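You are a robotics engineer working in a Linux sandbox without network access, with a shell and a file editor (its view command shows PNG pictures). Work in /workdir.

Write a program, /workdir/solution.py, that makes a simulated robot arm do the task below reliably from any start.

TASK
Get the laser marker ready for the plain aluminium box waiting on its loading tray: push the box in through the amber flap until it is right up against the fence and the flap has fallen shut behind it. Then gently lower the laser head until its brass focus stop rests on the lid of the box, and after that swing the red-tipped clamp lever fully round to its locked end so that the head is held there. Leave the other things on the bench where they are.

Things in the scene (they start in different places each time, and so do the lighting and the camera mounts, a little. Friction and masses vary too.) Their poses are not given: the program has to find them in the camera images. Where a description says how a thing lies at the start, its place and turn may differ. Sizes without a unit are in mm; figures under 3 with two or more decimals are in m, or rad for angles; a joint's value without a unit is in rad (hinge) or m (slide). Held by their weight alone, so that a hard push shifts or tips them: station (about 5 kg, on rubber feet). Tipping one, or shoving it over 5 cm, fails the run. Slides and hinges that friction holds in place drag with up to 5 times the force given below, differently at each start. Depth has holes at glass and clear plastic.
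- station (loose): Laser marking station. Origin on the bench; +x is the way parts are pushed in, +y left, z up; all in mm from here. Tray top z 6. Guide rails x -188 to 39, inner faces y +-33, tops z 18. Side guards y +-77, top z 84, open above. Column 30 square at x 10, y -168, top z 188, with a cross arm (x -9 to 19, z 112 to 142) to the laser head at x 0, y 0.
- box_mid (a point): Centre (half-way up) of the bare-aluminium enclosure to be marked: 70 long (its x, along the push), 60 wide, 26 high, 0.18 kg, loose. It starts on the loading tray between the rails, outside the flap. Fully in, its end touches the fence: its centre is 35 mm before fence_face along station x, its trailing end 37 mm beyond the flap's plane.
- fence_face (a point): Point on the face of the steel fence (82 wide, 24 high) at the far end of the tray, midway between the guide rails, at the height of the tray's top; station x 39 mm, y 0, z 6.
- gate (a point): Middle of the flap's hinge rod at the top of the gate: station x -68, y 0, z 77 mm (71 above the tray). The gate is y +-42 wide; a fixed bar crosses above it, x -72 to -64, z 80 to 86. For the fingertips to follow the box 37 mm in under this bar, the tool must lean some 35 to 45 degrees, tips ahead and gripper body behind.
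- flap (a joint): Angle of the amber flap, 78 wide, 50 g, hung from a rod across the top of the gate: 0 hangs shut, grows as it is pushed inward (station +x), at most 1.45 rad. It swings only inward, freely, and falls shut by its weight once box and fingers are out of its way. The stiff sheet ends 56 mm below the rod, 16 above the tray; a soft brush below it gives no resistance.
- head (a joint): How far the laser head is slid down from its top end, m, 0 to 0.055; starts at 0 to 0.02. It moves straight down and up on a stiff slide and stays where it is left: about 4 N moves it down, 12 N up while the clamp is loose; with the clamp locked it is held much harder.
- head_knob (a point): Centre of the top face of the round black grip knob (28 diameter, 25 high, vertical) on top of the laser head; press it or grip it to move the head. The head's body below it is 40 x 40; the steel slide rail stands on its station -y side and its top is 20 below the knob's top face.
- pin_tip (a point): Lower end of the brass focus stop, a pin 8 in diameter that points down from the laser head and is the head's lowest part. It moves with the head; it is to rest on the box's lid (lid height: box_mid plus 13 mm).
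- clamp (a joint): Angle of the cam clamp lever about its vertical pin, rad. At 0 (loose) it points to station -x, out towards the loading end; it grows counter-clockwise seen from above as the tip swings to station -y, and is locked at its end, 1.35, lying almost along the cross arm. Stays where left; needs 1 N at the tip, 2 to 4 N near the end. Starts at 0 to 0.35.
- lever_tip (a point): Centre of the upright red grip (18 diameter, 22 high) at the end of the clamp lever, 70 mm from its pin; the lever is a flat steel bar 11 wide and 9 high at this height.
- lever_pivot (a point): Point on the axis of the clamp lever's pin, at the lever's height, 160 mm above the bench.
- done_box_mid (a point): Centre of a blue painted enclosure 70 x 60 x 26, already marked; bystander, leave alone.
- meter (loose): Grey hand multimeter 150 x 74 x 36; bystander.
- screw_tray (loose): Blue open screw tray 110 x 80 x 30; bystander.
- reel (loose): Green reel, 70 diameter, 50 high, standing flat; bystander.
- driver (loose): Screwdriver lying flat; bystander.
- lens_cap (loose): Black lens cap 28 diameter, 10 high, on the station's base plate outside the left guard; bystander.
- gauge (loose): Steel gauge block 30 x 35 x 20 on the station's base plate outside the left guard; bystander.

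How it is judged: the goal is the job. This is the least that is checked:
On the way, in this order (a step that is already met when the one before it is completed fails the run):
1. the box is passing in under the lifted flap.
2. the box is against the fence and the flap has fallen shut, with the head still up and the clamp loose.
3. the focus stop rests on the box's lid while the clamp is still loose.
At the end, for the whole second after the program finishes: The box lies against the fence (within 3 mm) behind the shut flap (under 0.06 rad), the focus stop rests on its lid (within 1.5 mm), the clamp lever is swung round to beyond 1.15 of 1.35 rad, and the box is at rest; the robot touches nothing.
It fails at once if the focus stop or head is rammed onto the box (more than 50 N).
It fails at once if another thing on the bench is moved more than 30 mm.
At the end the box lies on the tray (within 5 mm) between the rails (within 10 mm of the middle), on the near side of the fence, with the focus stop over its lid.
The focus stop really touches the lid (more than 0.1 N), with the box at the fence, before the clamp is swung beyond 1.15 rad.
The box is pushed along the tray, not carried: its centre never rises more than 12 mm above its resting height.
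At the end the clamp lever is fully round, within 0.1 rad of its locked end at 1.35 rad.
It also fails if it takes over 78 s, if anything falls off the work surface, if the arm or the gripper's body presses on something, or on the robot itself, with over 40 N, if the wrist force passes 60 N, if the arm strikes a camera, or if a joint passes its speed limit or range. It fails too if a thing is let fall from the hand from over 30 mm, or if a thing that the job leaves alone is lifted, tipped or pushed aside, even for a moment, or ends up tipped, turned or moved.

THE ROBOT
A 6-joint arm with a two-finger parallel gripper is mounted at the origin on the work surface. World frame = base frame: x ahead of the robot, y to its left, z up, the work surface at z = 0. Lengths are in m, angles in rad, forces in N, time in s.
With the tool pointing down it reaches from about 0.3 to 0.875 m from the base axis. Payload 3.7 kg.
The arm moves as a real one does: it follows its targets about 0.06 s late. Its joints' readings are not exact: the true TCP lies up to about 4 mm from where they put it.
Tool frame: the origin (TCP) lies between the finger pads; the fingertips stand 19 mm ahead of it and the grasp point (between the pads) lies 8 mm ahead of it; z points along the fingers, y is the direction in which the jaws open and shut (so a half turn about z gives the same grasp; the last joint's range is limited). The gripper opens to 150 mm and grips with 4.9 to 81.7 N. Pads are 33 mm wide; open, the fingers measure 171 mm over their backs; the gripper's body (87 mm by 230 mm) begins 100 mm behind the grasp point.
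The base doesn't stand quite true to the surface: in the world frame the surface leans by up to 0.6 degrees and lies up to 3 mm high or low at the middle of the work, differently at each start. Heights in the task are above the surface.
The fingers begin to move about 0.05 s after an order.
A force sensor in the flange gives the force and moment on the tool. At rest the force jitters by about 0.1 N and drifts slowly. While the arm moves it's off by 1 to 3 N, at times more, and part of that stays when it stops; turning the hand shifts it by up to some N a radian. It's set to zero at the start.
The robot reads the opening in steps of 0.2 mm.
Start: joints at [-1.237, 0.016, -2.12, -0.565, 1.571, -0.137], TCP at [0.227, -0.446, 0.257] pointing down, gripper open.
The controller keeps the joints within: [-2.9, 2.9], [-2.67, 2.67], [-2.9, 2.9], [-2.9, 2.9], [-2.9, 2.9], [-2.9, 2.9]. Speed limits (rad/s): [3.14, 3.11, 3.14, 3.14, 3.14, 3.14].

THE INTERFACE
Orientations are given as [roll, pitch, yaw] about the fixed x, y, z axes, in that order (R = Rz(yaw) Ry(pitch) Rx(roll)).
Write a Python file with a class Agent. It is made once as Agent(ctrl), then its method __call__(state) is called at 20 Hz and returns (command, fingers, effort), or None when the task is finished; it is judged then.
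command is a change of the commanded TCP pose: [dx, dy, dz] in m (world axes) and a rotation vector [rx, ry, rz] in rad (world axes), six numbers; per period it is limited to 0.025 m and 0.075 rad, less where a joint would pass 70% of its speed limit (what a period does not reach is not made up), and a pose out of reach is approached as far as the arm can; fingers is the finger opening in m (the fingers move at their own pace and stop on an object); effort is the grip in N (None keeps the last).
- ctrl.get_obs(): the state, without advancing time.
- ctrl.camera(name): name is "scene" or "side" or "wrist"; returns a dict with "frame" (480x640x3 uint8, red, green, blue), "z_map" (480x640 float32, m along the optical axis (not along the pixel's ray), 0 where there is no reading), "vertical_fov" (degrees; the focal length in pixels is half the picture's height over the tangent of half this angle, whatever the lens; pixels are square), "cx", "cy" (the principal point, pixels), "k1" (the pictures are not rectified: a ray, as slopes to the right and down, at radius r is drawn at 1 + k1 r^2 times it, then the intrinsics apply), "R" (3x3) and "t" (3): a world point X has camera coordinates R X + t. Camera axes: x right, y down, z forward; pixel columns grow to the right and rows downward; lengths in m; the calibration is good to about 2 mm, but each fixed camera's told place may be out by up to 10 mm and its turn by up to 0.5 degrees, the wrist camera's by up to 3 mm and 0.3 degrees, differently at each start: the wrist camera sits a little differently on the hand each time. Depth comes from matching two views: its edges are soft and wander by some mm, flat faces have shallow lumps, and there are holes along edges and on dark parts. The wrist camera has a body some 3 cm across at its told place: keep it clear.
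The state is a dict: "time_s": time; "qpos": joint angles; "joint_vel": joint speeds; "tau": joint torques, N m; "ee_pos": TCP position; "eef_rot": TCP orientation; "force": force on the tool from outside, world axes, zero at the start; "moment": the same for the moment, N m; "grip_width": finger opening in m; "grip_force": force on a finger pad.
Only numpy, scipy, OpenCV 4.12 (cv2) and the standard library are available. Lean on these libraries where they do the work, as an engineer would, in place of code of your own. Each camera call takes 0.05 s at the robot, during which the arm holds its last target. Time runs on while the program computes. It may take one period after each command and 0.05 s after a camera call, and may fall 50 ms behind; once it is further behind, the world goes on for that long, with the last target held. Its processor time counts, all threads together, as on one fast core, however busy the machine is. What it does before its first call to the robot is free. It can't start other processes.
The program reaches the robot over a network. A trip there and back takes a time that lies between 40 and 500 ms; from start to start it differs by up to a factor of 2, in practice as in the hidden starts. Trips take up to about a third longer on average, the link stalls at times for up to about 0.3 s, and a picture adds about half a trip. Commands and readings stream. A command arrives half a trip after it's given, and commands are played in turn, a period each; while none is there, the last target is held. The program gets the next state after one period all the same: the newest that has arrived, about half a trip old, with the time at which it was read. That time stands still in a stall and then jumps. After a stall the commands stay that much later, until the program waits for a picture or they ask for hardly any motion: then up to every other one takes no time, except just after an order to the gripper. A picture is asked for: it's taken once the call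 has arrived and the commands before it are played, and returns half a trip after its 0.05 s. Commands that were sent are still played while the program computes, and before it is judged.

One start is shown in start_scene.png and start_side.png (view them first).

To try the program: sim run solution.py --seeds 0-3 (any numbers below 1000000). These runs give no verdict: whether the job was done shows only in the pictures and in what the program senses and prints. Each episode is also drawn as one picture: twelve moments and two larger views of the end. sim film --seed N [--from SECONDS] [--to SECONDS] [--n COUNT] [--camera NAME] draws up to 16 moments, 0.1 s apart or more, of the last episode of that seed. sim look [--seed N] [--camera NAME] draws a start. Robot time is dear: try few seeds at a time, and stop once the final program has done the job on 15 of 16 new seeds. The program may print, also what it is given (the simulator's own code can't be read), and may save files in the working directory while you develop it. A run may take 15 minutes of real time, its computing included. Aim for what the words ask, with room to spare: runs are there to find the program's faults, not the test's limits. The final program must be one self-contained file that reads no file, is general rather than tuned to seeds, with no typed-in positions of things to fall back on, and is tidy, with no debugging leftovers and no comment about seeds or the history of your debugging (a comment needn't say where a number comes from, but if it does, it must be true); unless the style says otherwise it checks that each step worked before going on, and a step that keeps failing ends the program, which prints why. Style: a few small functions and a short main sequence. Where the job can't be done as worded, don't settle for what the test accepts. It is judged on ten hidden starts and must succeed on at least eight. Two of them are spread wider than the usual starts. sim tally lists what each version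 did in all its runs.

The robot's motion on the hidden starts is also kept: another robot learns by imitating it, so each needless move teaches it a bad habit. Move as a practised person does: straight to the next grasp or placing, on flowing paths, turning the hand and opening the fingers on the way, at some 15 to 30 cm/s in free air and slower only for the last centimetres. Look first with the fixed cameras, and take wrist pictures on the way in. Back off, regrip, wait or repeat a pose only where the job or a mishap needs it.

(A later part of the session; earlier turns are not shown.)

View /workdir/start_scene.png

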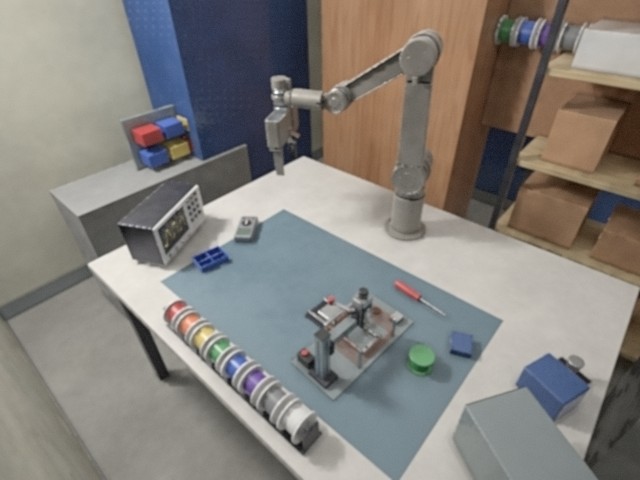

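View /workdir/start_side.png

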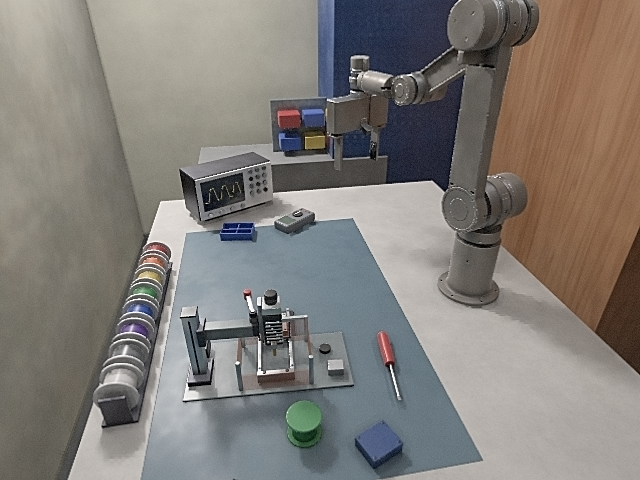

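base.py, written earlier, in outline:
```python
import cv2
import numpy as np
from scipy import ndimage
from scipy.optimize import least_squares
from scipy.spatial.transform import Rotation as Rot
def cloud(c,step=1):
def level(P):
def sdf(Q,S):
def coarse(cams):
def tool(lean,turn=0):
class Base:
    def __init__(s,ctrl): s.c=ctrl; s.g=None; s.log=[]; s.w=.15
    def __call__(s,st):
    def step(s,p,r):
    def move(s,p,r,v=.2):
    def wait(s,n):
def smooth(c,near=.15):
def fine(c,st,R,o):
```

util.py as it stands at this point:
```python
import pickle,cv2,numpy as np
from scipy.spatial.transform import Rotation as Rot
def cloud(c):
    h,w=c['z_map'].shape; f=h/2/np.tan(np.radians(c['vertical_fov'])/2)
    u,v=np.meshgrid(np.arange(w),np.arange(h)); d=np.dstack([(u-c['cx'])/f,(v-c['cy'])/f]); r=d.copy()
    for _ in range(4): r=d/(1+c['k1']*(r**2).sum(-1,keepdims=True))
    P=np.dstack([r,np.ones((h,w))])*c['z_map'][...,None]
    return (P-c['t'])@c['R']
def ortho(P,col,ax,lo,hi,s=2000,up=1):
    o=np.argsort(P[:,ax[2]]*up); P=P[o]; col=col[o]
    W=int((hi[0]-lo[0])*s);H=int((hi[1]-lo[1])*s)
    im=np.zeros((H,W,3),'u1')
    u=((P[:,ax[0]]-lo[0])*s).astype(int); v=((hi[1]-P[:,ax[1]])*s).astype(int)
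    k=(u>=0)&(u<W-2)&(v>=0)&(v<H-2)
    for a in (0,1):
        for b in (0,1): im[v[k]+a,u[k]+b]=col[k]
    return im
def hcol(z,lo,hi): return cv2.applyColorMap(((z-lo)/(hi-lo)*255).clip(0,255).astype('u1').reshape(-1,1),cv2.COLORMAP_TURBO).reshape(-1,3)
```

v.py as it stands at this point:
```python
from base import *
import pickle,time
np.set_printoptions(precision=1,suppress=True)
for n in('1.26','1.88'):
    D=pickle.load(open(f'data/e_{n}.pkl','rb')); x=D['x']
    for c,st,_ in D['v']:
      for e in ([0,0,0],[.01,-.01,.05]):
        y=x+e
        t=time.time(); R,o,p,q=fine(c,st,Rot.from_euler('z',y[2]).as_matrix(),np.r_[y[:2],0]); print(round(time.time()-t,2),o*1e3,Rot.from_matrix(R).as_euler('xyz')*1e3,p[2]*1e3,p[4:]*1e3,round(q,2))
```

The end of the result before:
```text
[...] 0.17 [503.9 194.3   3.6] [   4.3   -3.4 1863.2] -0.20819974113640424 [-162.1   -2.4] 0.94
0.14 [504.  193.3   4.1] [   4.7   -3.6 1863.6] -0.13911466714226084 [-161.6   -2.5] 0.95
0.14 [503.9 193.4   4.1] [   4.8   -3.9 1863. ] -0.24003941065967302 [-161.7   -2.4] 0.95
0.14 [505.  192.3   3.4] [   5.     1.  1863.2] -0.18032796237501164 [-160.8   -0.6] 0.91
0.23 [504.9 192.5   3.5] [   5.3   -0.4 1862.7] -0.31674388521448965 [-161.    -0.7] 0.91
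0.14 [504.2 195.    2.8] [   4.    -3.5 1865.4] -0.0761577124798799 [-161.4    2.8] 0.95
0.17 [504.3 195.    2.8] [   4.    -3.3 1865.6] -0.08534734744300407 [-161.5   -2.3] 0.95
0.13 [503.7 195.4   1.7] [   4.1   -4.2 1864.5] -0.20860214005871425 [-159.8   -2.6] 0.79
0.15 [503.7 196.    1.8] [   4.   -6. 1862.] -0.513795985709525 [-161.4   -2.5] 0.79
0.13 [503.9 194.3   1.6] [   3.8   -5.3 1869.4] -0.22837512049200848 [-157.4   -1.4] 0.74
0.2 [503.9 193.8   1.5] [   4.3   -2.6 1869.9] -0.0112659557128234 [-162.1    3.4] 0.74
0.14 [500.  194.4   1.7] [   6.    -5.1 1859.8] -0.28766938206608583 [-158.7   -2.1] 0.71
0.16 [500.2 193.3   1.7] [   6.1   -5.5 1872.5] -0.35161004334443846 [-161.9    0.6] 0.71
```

```bash
cd /workdir; cat > tail2.py <<'E'
import pickle
class Agent(Base):
    def creep(s,d,v,L,lim,tag):
        yield from s.wait(6)
        f0=s.st['force'].copy(); p0=s.p.copy(); i0=len(s.log); d=s.S.apply(d)
        while (s.p-p0)@d<L and np.linalg.norm(s.st['force']-f0)<lim:
            yield s.step(s.p+d*v*DT*((s.p-s.st['ee_pos'])@d<v*.35+.0015),s.r)
        yield from s.wait(8)
        s.D['seg'].append((tag,i0,len(s.log),f0)); print(tag,(s.loc()*1e3).round(1),s.S.inv().apply(s.st['force']-f0).round(1))
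    def loc(s): return s.S.inv().apply(s.st['ee_pos']-s.o)
    def go(s,p,lean,turn=0,v=.25): return s.move(s.o+s.S.apply(p),s.S*tool(np.radians(lean),turn),v)
    def rel(s,d,v=.1): return s.move(s.p+s.S.apply(d),s.r,v)
    def snap(s):
        s.D['v'].append((s.c.camera('wrist'),s.c.get_obs(),s.c.camera('side')))
    def main(s):
        cams=[s.c.camera('scene'),s.c.camera('side')]; w0=s.c.camera('wrist')
        x=coarse(cams)[0][1]; s.S=Rot.from_euler('z',x[2]); s.o=np.array([x[0],x[1],0]); s.D=D={'x':x,'v':[],'seg':[],'w0':w0}
        s.w=0
        yield from s.go((-.22,0,.13),42); yield from s.wait(4); s.snap()
        R,s.o,p,q=fine(*D['v'][0][:2],s.S.as_matrix(),s.o); s.S=Rot.from_matrix(R); print(p,q); D['S']=R; D['o']=s.o
        rear=p[4]
        yield from s.go((-.24,0,.028),0)
        yield from s.creep([0,0,-1],.006,.02,8,'vertical bench (19)')
        yield from s.rel([0,0,.03])
        yield from s.go((-.24,0,.034),45)
        yield from s.creep([0,0,-1],.006,.02,8,'45 bench (25.1)')
        z=s.loc()[2]
        yield from s.rel([0,0,.015])
        yield from s.go((rear-.035,0,z+.010),45)
        yield from s.creep([1,0,0],.04,-.066-(rear-.035),10,'push')
        yield from s.creep([1,0,0],.006,.025,8,'fence')
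        s.snap()
        yield from s.rel([-.001,0,0])
        yield from s.creep([0,0,1],.004,.015,6,'bar')
        yield from s.rel([-.002,0,-.004])
        yield from s.rel([-.06,0,0]); yield from s.wait(3); s.snap()
        yield from s.rel([-.03,0,.06]); yield from s.wait(3); s.snap()
        yield from s.go((-.12,0,.22),20); yield from s.wait(3); s.snap()
        yield from s.go((-.04,0,.26),0); yield from s.wait(3); s.snap()
        yield from s.go((0,0,.243),0)
        yield from s.creep([0,0,-1],.008,.075,27,'head')
        yield from s.rel([0,0,.04]); yield from s.wait(3); s.snap()
        piv=np.array([0,-.0385,.175])
        def pos(a): return piv+.07*np.array([-np.cos(a),-np.sin(a),0])-.0195*np.array([np.sin(a),-np.cos(a),0])
        yield from s.go(pos(-.1)+[0,0,.05],0,-.1)
        yield from s.go(pos(-.1),0,-.1); yield from s.wait(6)
        f0=s.st['force'].copy(); i0=len(s.log); a=-.1
        while a<1.5 and np.linalg.norm(s.st['force']-f0)<24:
            a+=(.3 if a<1.1 else .07)*DT; yield s.step(s.o+s.S.apply(pos(a)),s.S*tool(0,a))
        yield from s.wait(6); D['seg'].append(('lever',i0,len(s.log),f0)); print('lever',a); s.snap()
        yield from s.go(pos(a-.1),0,a); yield from s.rel([0,0,.06]); yield from s.wait(3); s.snap()
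        D['log']=s.log
        pickle.dump(D,open('/workdir/data/f_%.2f.pkl'%x[2],'wb'))
E
cat base.py tail2.py > ex.py; sim run ex.py --seeds 0-1
```

```text
seed 0: stopped at 36.76 s: the force at the wrist passed 60 N (36.76 s, 0.42 s of it while the program computed)
  peaks (forces smoothed over 0.04 s; joint_speed as a share of its limit): {'wrist_N': 60.66, 'joint_speed': 0.28}
  printed:
    [-0.00030966 -0.00450233 -0.00015251 -0.00210835 -0.15022001  0.0040808 ] 0.9381084840055632
    vertical bench (19) [-2.401e+02 -1.000e-01  1.590e+01] [ 0.9 15.2 28.6]
    45 bench (25.1) [-240.    -0.4   21.1] [-6.8 14.3 27.1]
    push [-64.7   0.2  31.2] [-1.7 -0.2  5.1]
    fence [-55.1  -0.4  31.1] [-13.5   5.9   6.5]
    bar [-55.4  -0.1  31.6] [  7.2  -5.7 -10.9]
seed 1: ran (52.89 s, 0.47 s of it while the program computed)
  peaks (forces smoothed over 0.04 s; joint_speed as a share of its limit): {'wrist_N': 46.13, 'joint_speed': 0.36}
  printed:
    [ 2.11367500e-03 -6.95895742e-04 -1.50343753e-04 -1.86039259e-02
     -1.61651529e-01 -2.48316468e-03] 0.9315068493150684
    vertical bench (19) [-240.2    0.    16.5] [ 5.9 12.8 20.3]
    45 bench (25.1) [-2.402e+02 -2.000e-01  2.180e+01] [ 2.   9.8 19.8]
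    push [-64.1   0.3  32. ] [-0.8  0.3  1.4]
    fence [-54.9  -0.3  32.1] [-12.6   3.2   1.9]
    bar [-54.7   0.1  35.1] [ 2.8 -4.  -5.5]
    head [ -0.3  -0.5 199.6] [ 2.  29.6 36.1]
    lever 1.5025000000000068
seed 0 drawn, picture: /workdir/pics/film_12_0.png
seed 1 drawn, picture: /workdir/pics/film_12_1.png
2 run
```

View /workdir/pics/film_12_1.png

```bash
cd /workdir; cat > v.py <<'E'
from base import *
import pickle,time
np.set_printoptions(precision=1,suppress=True,floatmode='fixed')
D=pickle.load(open('data/f_1.88.pkl','rb')); R=D['S'];o=D['o']
for tag,a,b,f0 in D['seg']:
    print(tag)
    for i in range(a,b):
        st,p,q=D['log'][i]
        if b-i<26 and tag!='push' and i%2==0 or i%6==0: print(round(st['time_s'],2),(p-o)@R*1e3,(st['ee_pos']-o)@R*1e3,(st['force']-f0)@R, round(((Rot.from_matrix(R).inv()*Rot.from_euler('xyz',st['eef_rot'])*tool(0).inv()).as_rotvec())[2],2))
im=[v[0]['frame'][...,::-1] for v in D['v']]
cv2.imwrite(f'pics/e.png',np.vstack([np.hstack(im[i:i+3]) for i in(0,3,6)]))
from util import hcol,cloud
im=[hcol((cloud(v[0])[...,2]).ravel(),-.01,.22).reshape(480,640,3)*(v[0]['z_map']>0)[...,None] for v in D['v']]
cv2.imwrite(f'pics/d.png',np.vstack([np.hstack(im[i:i+3]) for i in(0,3,6)]))
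E
python3 v.py
```

View /workdir/pics/e.png

View /workdir/pics/film_12_0.png

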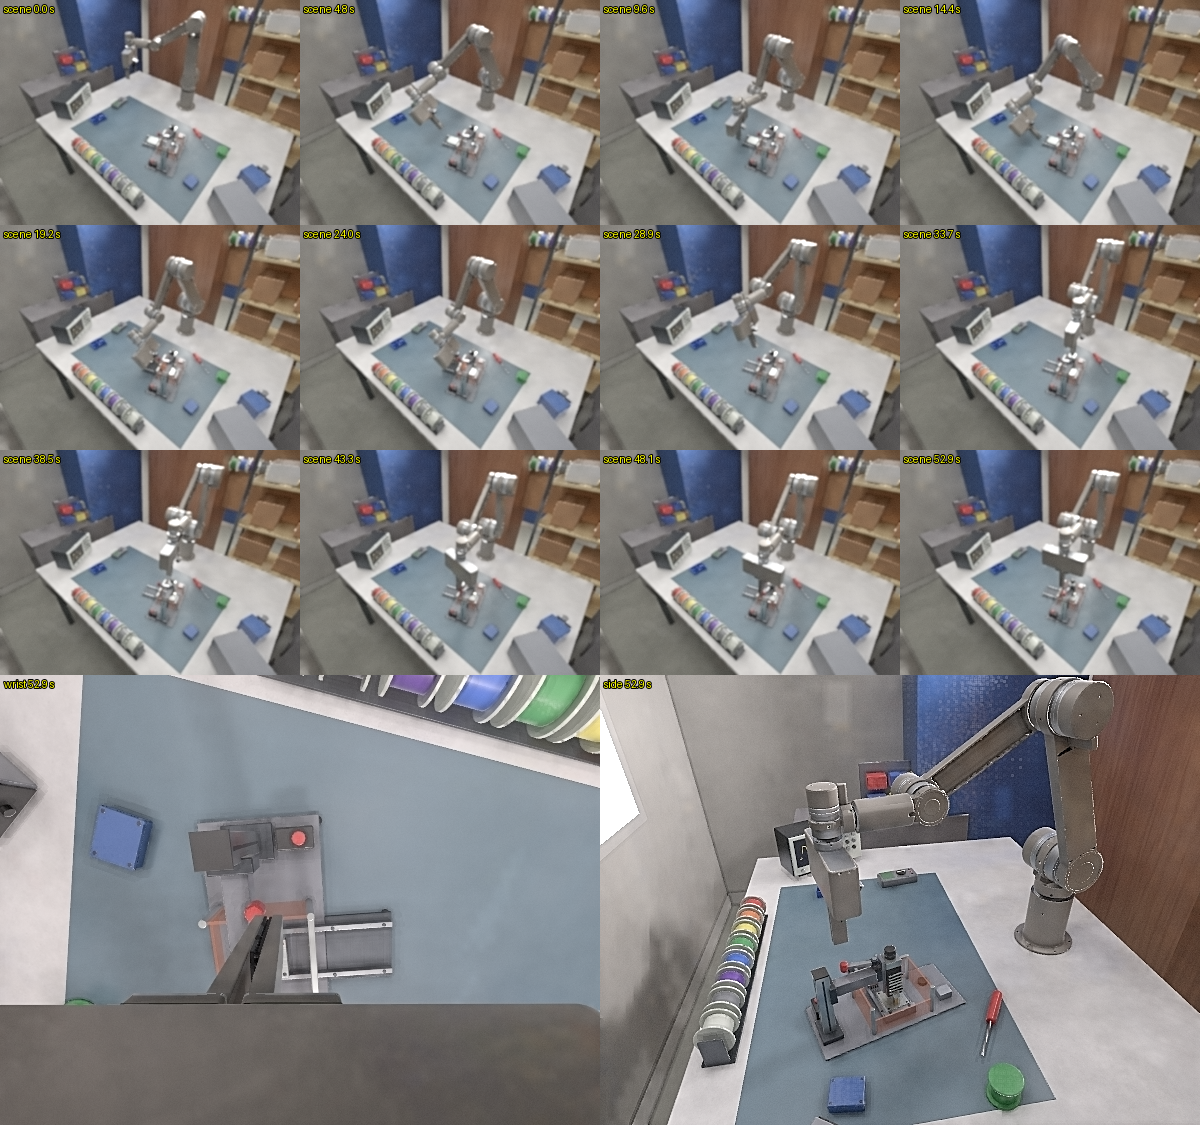

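```text
vertical bench (19)
7.08 [-240.0    0.0   26.2] [-240.2   -0.5   28.5] [-0.1  0.0  0.2] 0.0
7.38 [-240.0    0.0   24.4] [-240.1   -0.3   26.0] [-0.1  0.5 -0.1] 0.0
7.67 [-240.0    0.0   22.6] [-240.2   -0.1   24.0] [-0.4  0.2 -0.1] 0.0
7.97 [-240.0    0.0   20.8] [-240.2   -0.0   22.1] [-0.5 -0.2  0.1] 0.0
8.18 [-240.0    0.0   19.6] [-240.2    0.0   20.9] [-0.1 -0.0  0.4] 0.0
8.28 [-240.0    0.0   19.0] [-240.2   -0.0   20.3] [-0.1  0.5  0.0] 0.0
8.38 [-240.0    0.0   18.4] [-240.2    0.0   19.7] [-0.2  0.5  0.4] -0.0
8.47 [-240.0    0.0   17.8] [-240.2   -0.0   19.1] [-0.2  0.2 -0.2] -0.0
8.57 [-240.0    0.0   17.2] [-240.2   -0.0   18.6] [-0.1  0.6 -0.1] 0.0
8.68 [-240.0    0.0   16.6] [-240.2    0.0   17.9] [-0.2  0.5 -0.1] 0.0
8.78 [-240.0    0.0   16.0] [-240.2    0.0   17.3] [-0.1  0.4 -0.3] -0.0
8.88 [-240.0    0.0   15.4] [-240.2    0.0   16.7] [-0.1  0.5  0.2] -0.0
8.97 [-240.0    0.0   15.1] [-240.2   -0.0   16.5] [ 3.8  8.7 13.1] -0.0
9.07 [-240.0    0.0   15.1] [-240.2   -0.0   16.5] [ 6.6 14.6 22.9] 0.0
9.17 [-240.0    0.0   15.1] [-240.2   -0.0   16.5] [ 5.7 13.0 20.2] 0.0
9.28 [-240.0    0.0   15.1] [-240.2    0.0   16.5] [ 5.9 12.7 20.2] 0.0
45 bench (25.1)
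11.88 [-240.0    0.0   32.8] [-240.6    0.1   34.3] [ 0.1  0.2 -0.1] -0.0
12.18 [-240.0    0.0   31.0] [-240.1    0.1   32.6] [ 0.3  0.4 -0.0] -0.0
12.47 [-240.0    0.0   29.2] [-240.1    0.0   30.5] [0.5 0.5 0.5] 0.0
12.78 [-240.0    0.0   27.4] [-240.1   -0.0   28.7] [0.9 0.5 0.6] 0.0
13.07 [-240.0    0.0   25.6] [-240.1   -0.0   26.9] [1.0 0.2 0.5] 0.0
13.18 [-240.0    0.0   25.0] [-240.1   -0.0   26.3] [0.7 0.4 0.3] 0.0
13.28 [-240.0    0.0   24.4] [-240.1   -0.0   25.7] [0.8 0.3 0.3] 0.0
13.38 [-240.0    0.0   23.8] [-240.1   -0.0   25.1] [0.9 0.0 0.5] 0.0
13.47 [-240.0    0.0   23.2] [-240.1   -0.0   24.5] [0.7 0.4 0.6] 0.0
13.57 [-240.0    0.0   22.6] [-240.1   -0.0   23.9] [0.7 0.3 0.4] 0.0
13.68 [-240.0    0.0   22.0] [-240.1   -0.0   23.3] [0.5 0.1 0.4] 0.0
13.78 [-240.0    0.0   21.4] [-240.2   -0.0   22.7] [ 0.8 -0.2 -0.1] 0.0
13.88 [-240.0    0.0   20.8] [-240.2   -0.0   22.2] [0.7 0.6 2.8] 0.0
13.97 [-240.0    0.0   20.2] [-240.2   -0.1   21.9] [1.2 4.3 9.8] -0.0
14.07 [-240.0    0.0   20.2] [-240.2   -0.2   21.8] [ 2.0  7.7 16.3] -0.0
14.18 [-240.0    0.0   20.2] [-240.2   -0.2   21.7] [ 1.9  9.7 19.7] 0.0
14.28 [-240.0    0.0   20.2] [-240.2   -0.2   21.7] [ 2.1  9.7 19.5] -0.0
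14.38 [-240.0    0.0   20.2] [-240.2   -0.2   21.8] [ 2.0  9.8 19.8] -0.0
push
15.47 [-190.7   -0.0   31.8] [-197.0   -0.4   32.4] [-0.1  0.7  0.3] 0.0
15.78 [-178.7   -0.0   31.8] [-186.9    0.1   31.9] [-0.0 -0.0 -0.6] -0.0
16.07 [-166.7   -0.0   31.8] [-174.8   -0.0   32.1] [-0.6  0.8 -0.0] 0.0
16.38 [-154.7   -0.0   31.8] [-162.4   -0.0   32.1] [-0.8  0.4  0.9] 0.0
16.68 [-142.7   -0.0   31.8] [-150.4   -0.0   32.1] [-0.6  0.7  0.6] 0.0
16.97 [-130.7   -0.0   31.8] [-138.7   -0.0   32.1] [-1.1  0.6  1.1] 0.0
17.27 [-118.7   -0.0   31.8] [-126.4    0.0   32.1] [-0.7  0.5  0.6] 0.0
17.57 [-106.7   -0.0   31.8] [-114.4   -0.0   32.1] [-0.2  0.4  0.2] 0.0
17.87 [-94.7  -0.0  31.8] [-102.7   -0.0   32.1] [-0.5 -0.6  0.8] 0.0
18.18 [-82.7  -0.0  31.8] [-90.4  -0.0  32.1] [-0.9  0.1  0.8] 0.0
18.48 [-70.7  -0.0  31.8] [-78.4  -0.0  32.1] [-0.6  0.5  0.9] 0.0
18.77 [-64.7  -0.0  31.8] [-66.4   0.0  32.1] [-0.2  0.5  0.4] 0.0
fence
19.38 [-64.4  -0.0  31.8] [-64.4   0.1  32.1] [-0.0 -0.1  0.0] 0.0
19.68 [-62.6  -0.0  31.8] [-64.9  -0.5  32.3] [0.4 0.5 0.4] -0.0
19.97 [-60.8  -0.0  31.8] [-62.5  -0.2  32.2] [ 0.1 -0.2  0.3] -0.0
20.27 [-59.0  -0.0  31.8] [-60.3  -0.1  32.2] [ 0.1 -0.0  0.3] 0.0
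20.57 [-57.2  -0.0  31.8] [-58.5  -0.0  32.2] [-0.5  0.1  0.1] 0.0
20.68 [-56.6  -0.0  31.8] [-57.9  -0.0  32.2] [-0.7  0.0  0.4] 0.0
20.77 [-56.0  -0.0  31.8] [-57.3  -0.0  32.2] [-0.7  0.2  0.6] 0.0
20.88 [-55.4  -0.0  31.8] [-56.7  -0.0  32.2] [-0.8  0.6 -0.2] 0.0
20.98 [-54.8  -0.0  31.8] [-56.1  -0.0  32.2] [-0.5 -0.1  0.1] 0.0
21.07 [-54.2  -0.0  31.8] [-55.6  -0.0  32.2] [-1.8  0.8  0.2] 0.0
21.17 [-53.6  -0.0  31.8] [-55.3  -0.0  32.2] [-3.5  0.9  0.2] 0.0
21.27 [-53.0  -0.0  31.8] [-55.1  -0.1  32.2] [-6.6  1.6  0.4] 0.0
21.38 [-52.4  -0.0  31.8] [-55.0  -0.2  32.2] [-9.0  2.4  0.7] -0.0
21.48 [-52.4  -0.0  31.8] [-54.9  -0.2  32.2] [-10.7   2.7   1.6] -0.0
21.57 [-52.4  -0.0  31.8] [-54.9  -0.2  32.1] [-12.4   3.4   2.0] -0.0
21.68 [-52.4  -0.0  31.8] [-54.8  -0.2  32.1] [-12.4   3.2   1.9] -0.0
21.77 [-52.4  -0.0  31.8] [-54.9  -0.3  32.1] [-12.6   3.2   1.9] -0.0
bar
22.82 [-53.4  -0.0  32.6] [-54.9  -0.2  32.1] [-0.7 -0.4  0.2] 0.0
22.92 [-53.4  -0.0  33.0] [-54.9  -0.1  32.2] [-0.3 -1.2 -1.2] 0.0
23.02 [-53.4  -0.0  33.4] [-54.8  -0.1  32.5] [ 0.5 -1.9 -2.1] 0.0
23.12 [-53.4  -0.0  33.8] [-54.8  -0.1  32.9] [ 0.9 -2.0 -2.3] 0.0
23.22 [-53.4  -0.0  34.2] [-54.8  -0.1  33.3] [ 1.1 -2.5 -2.4] 0.0
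23.32 [-53.4  -0.0  34.6] [-54.8  -0.1  33.6] [ 1.6 -2.2 -2.5] 0.0
23.42 [-53.4  -0.0  35.0] [-54.8  -0.1  34.0] [ 2.1 -2.5 -2.4] 0.0
23.52 [-53.4  -0.0  35.4] [-54.8  -0.1  34.4] [ 2.3 -3.0 -3.4] 0.0
23.62 [-53.4  -0.0  35.6] [-54.7   0.0  34.7] [ 2.2 -3.7 -5.0] -0.0
23.71 [-53.4  -0.0  35.6] [-54.7   0.1  35.0] [ 2.3 -3.9 -5.5] -0.0
23.82 [-53.4  -0.0  35.6] [-54.7   0.1  35.1] [ 2.7 -3.5 -5.4] -0.0
23.92 [-53.4  -0.0  35.6] [-54.7   0.1  35.1] [ 2.5 -3.6 -5.7] -0.0
head
30.78 [  0.0  -0.0 242.6] [  0.5   0.5 242.1] [-0.0  0.2  0.4] 0.0
31.08 [ -0.0  -0.0 240.2] [ -0.2  -0.6 243.1] [-0.2 -0.1 -0.1] -0.0
31.38 [ -0.0  -0.0 237.8] [ -0.2  -0.1 239.8] [-0.7  0.1  0.5] -0.0
31.68 [ -0.0  -0.0 235.4] [ -0.2  -0.0 237.2] [-0.1  0.1  0.1] -0.0
31.98 [ -0.0  -0.0 233.0] [ -0.2  -0.0 234.7] [ 0.2 -0.0  0.4] -0.0
32.28 [ -0.0  -0.0 230.6] [ -0.2  -0.1 233.1] [0.3 7.1 8.6] -0.0
32.58 [ -0.0  -0.0 228.2] [ -0.2  -0.1 230.6] [0.6 7.4 8.8] -0.0
32.88 [ -0.0  -0.0 225.8] [ -0.2  -0.1 228.3] [0.6 7.3 9.2] -0.0
33.18 [ -0.0  -0.0 223.4] [ -0.2  -0.1 225.8] [0.2 7.1 9.2] -0.0
33.48 [ -0.0  -0.0 221.0] [ -0.2  -0.1 223.5] [0.3 7.2 8.4] -0.0
33.78 [ -0.0  -0.0 218.6] [ -0.2  -0.1 221.0] [0.4 6.8 8.5] -0.0
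34.08 [ -0.0  -0.0 216.2] [ -0.3  -0.1 218.6] [0.5 7.0 8.3] -0.0
34.38 [ -0.0  -0.0 213.8] [ -0.2  -0.1 216.2] [0.3 7.3 8.9] -0.0
34.68 [ -0.0  -0.0 211.4] [ -0.3  -0.1 213.8] [0.5 7.0 8.9] -0.0
34.98 [ -0.0  -0.0 209.0] [ -0.3  -0.1 211.4] [0.5 6.9 8.8] -0.0
35.28 [ -0.0  -0.0 206.6] [ -0.3  -0.1 209.0] [0.7 7.0 8.8] -0.0
35.58 [ -0.0  -0.0 204.2] [ -0.3  -0.1 206.6] [0.7 7.2 8.7] -0.0
35.78 [ -0.0  -0.0 202.6] [ -0.3  -0.1 205.0] [0.4 7.1 9.3] -0.0
35.88 [ -0.0  -0.0 201.8] [ -0.3  -0.1 204.2] [1.1 6.7 8.8] -0.0
35.98 [ -0.0  -0.0 201.0] [ -0.3  -0.1 203.3] [1.2 7.2 9.3] -0.0
36.08 [ -0.0  -0.0 200.2] [ -0.3  -0.1 202.5] [0.7 6.9 8.9] -0.0
36.18 [ -0.0  -0.0 199.4] [ -0.3  -0.1 201.7] [1.0 7.2 9.3] -0.0
36.28 [ -0.0  -0.0 198.6] [ -0.3  -0.1 200.9] [1.2 7.1 8.7] -0.0
36.38 [ -0.0  -0.0 197.8] [ -0.3  -0.1 200.2] [0.8 7.0 9.2] -0.0
36.48 [ -0.0  -0.0 197.0] [ -0.3  -0.3 199.9] [ 1.4 16.9 20.9] -0.0
36.58 [ -0.0  -0.0 196.6] [ -0.3  -0.4 199.8] [ 1.4 23.0 28.2] -0.0
36.68 [ -0.0  -0.0 196.6] [ -0.3  -0.5 199.6] [ 1.9 29.4 36.1] -0.0
36.78 [ -0.0  -0.0 196.6] [ -0.3  -0.5 199.6] [ 1.8 29.5 36.2] -0.0
36.88 [ -0.0  -0.0 196.6] [ -0.3  -0.5 199.6] [ 1.8 29.6 36.1] -0.0
lever
39.6 [-69.8 -18.3 175.0] [-68.6 -15.8 177.5] [-0.5 -0.4 -0.5] -0.06
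39.85 [-71.3 -24.7 175.0] [-69.7 -21.0 177.1] [ 0.1  0.1 -0.4] 0.02
40.2 [-72.3 -31.1 175.0] [-71.4 -26.6 175.9] [ 0.9 -1.1 -0.4] 0.11
40.5 [-72.7 -37.7 175.0] [-72.6 -32.9 175.5] [1.4 1.2 1.9] 0.2
40.79 [-72.4 -44.2 175.0] [-73.2 -39.2 175.2] [1.7 0.2 1.0] 0.28
41.1 [-71.6 -50.7 175.0] [-72.7 -46.0 175.2] [0.6 0.4 1.1] 0.38
41.4 [-70.3 -57.1 175.0] [-71.6 -52.4 175.2] [0.4 0.5 0.9] 0.47
41.7 [-68.3 -63.3 175.0] [-70.1 -58.8 175.3] [ 0.8 -0.4  0.2] 0.56
42.0 [-65.8 -69.3 175.0] [-67.9 -65.0 175.3] [ 1.0 -1.4  0.4] 0.65
42.3 [-62.8 -75.1 175.0] [-65.2 -71.0 175.3] [ 0.2 -1.9  0.3] 0.74
42.6 [-59.2 -80.6 175.0] [-62.0 -76.7 175.3] [ 0.9 -1.1  0.2] 0.83
42.89 [-55.2 -85.8 175.0] [-58.4 -81.9 175.3] [ 1.6 -1.1 -0.3] 0.91
43.2 [-50.7 -90.5 175.0] [-54.1 -87.1 175.3] [ 1.8 -1.6 -0.6] 1.01
43.5 [-48.4 -92.7 175.0] [-49.5 -91.8 175.3] [ 1.4 -2.2  0.1] 1.1
43.8 [-47.2 -93.7 175.0] [-48.2 -93.0 175.3] [ 1.3 -2.7 -0.9] 1.12
44.1 [-46.1 -94.7 175.0] [-47.0 -94.0 175.3] [ 1.9 -2.7 -0.7] 1.14
44.4 [-44.9 -95.7 175.0] [-45.9 -94.9 175.3] [ 2.1 -1.7 -0.4] 1.16
44.7 [-43.7 -96.6 175.0] [-44.6 -95.9 175.3] [ 2.0 -2.5 -1.6] 1.18
45.0 [-42.4 -97.5 175.0] [-43.4 -96.9 175.4] [ 2.4 -3.3 -1.4] 1.2
45.3 [-41.2 -98.4 175.0] [-42.3 -97.7 175.3] [ 2.1 -2.7 -0.5] 1.22
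45.6 [-39.9 -99.2 175.0] [-40.9 -98.7 175.3] [ 2.0 -3.2 -1.1] 1.25
45.89 [ -38.6 -100.0  175.0] [-39.8 -99.4 175.4] [ 2.8 -2.7 -1.3] 1.27
46.2 [ -37.3 -100.8  175.0] [ -38.4 -100.3  175.3] [ 2.1 -2.6 -1.2] 1.29
46.5 [ -36.0 -101.6  175.0] [ -37.0 -101.1  175.3] [ 3.1 -3.0 -0.8] 1.31
46.8 [ -34.7 -102.4  175.0] [ -35.9 -101.8  175.3] [ 1.6 -3.2 -0.6] 1.33
47.1 [ -33.3 -103.1  175.0] [ -34.5 -102.6  175.3] [ 2.8 -3.3 -1.0] 1.35
47.4 [ -32.0 -103.8  175.0] [ -34.2 -102.9  175.2] [-1.3  0.8  1.4] 1.37
47.7 [ -30.6 -104.4  175.0] [ -34.1 -103.3  175.1] [-4.1  3.8  3.2] 1.39
48.0 [ -29.2 -105.0  175.0] [ -33.9 -103.6  175.0] [-7.1  6.7  5.8] 1.41
48.2 [ -28.3 -105.4  175.0] [ -33.7 -103.8  175.0] [-9.3  8.2  6.3] 1.43
48.3 [ -27.8 -105.6  175.0] [ -33.7 -103.9  175.0] [-10.0   9.6   6.9] 1.43
48.4 [ -27.3 -105.8  175.0] [ -33.6 -104.0  175.0] [-10.8  10.1   7.6] 1.44
48.5 [ -26.9 -106.0  175.0] [ -33.5 -104.2  175.0] [-11.8  11.0   8.0] 1.45
48.6 [ -26.4 -106.2  175.0] [ -33.4 -104.3  175.0] [-13.1  12.4   8.5] 1.45
48.7 [ -25.9 -106.4  175.0] [ -33.3 -104.4  174.9] [-13.8  13.1   8.7] 1.46
48.8 [ -25.4 -106.6  175.0] [ -32.8 -104.8  175.1] [-12.4   7.7   5.4] 1.47
48.9 [ -24.9 -106.7  175.0] [ -32.4 -105.2  175.1] [-13.1   7.0   5.8] 1.47
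49.0 [ -24.5 -106.9  175.0] [ -32.0 -105.5  175.2] [-13.6   5.9   5.0] 1.48
49.1 [ -24.2 -107.0  175.0] [ -31.6 -105.8  175.2] [-13.8   5.3   4.4] 1.49
49.19 [ -24.2 -107.0  175.0] [ -31.2 -106.1  175.2] [-14.0   4.2   3.4] 1.49
49.29 [ -24.2 -107.0  175.0] [ -30.8 -106.3  175.3] [-13.0   3.4   3.0] 1.5
```

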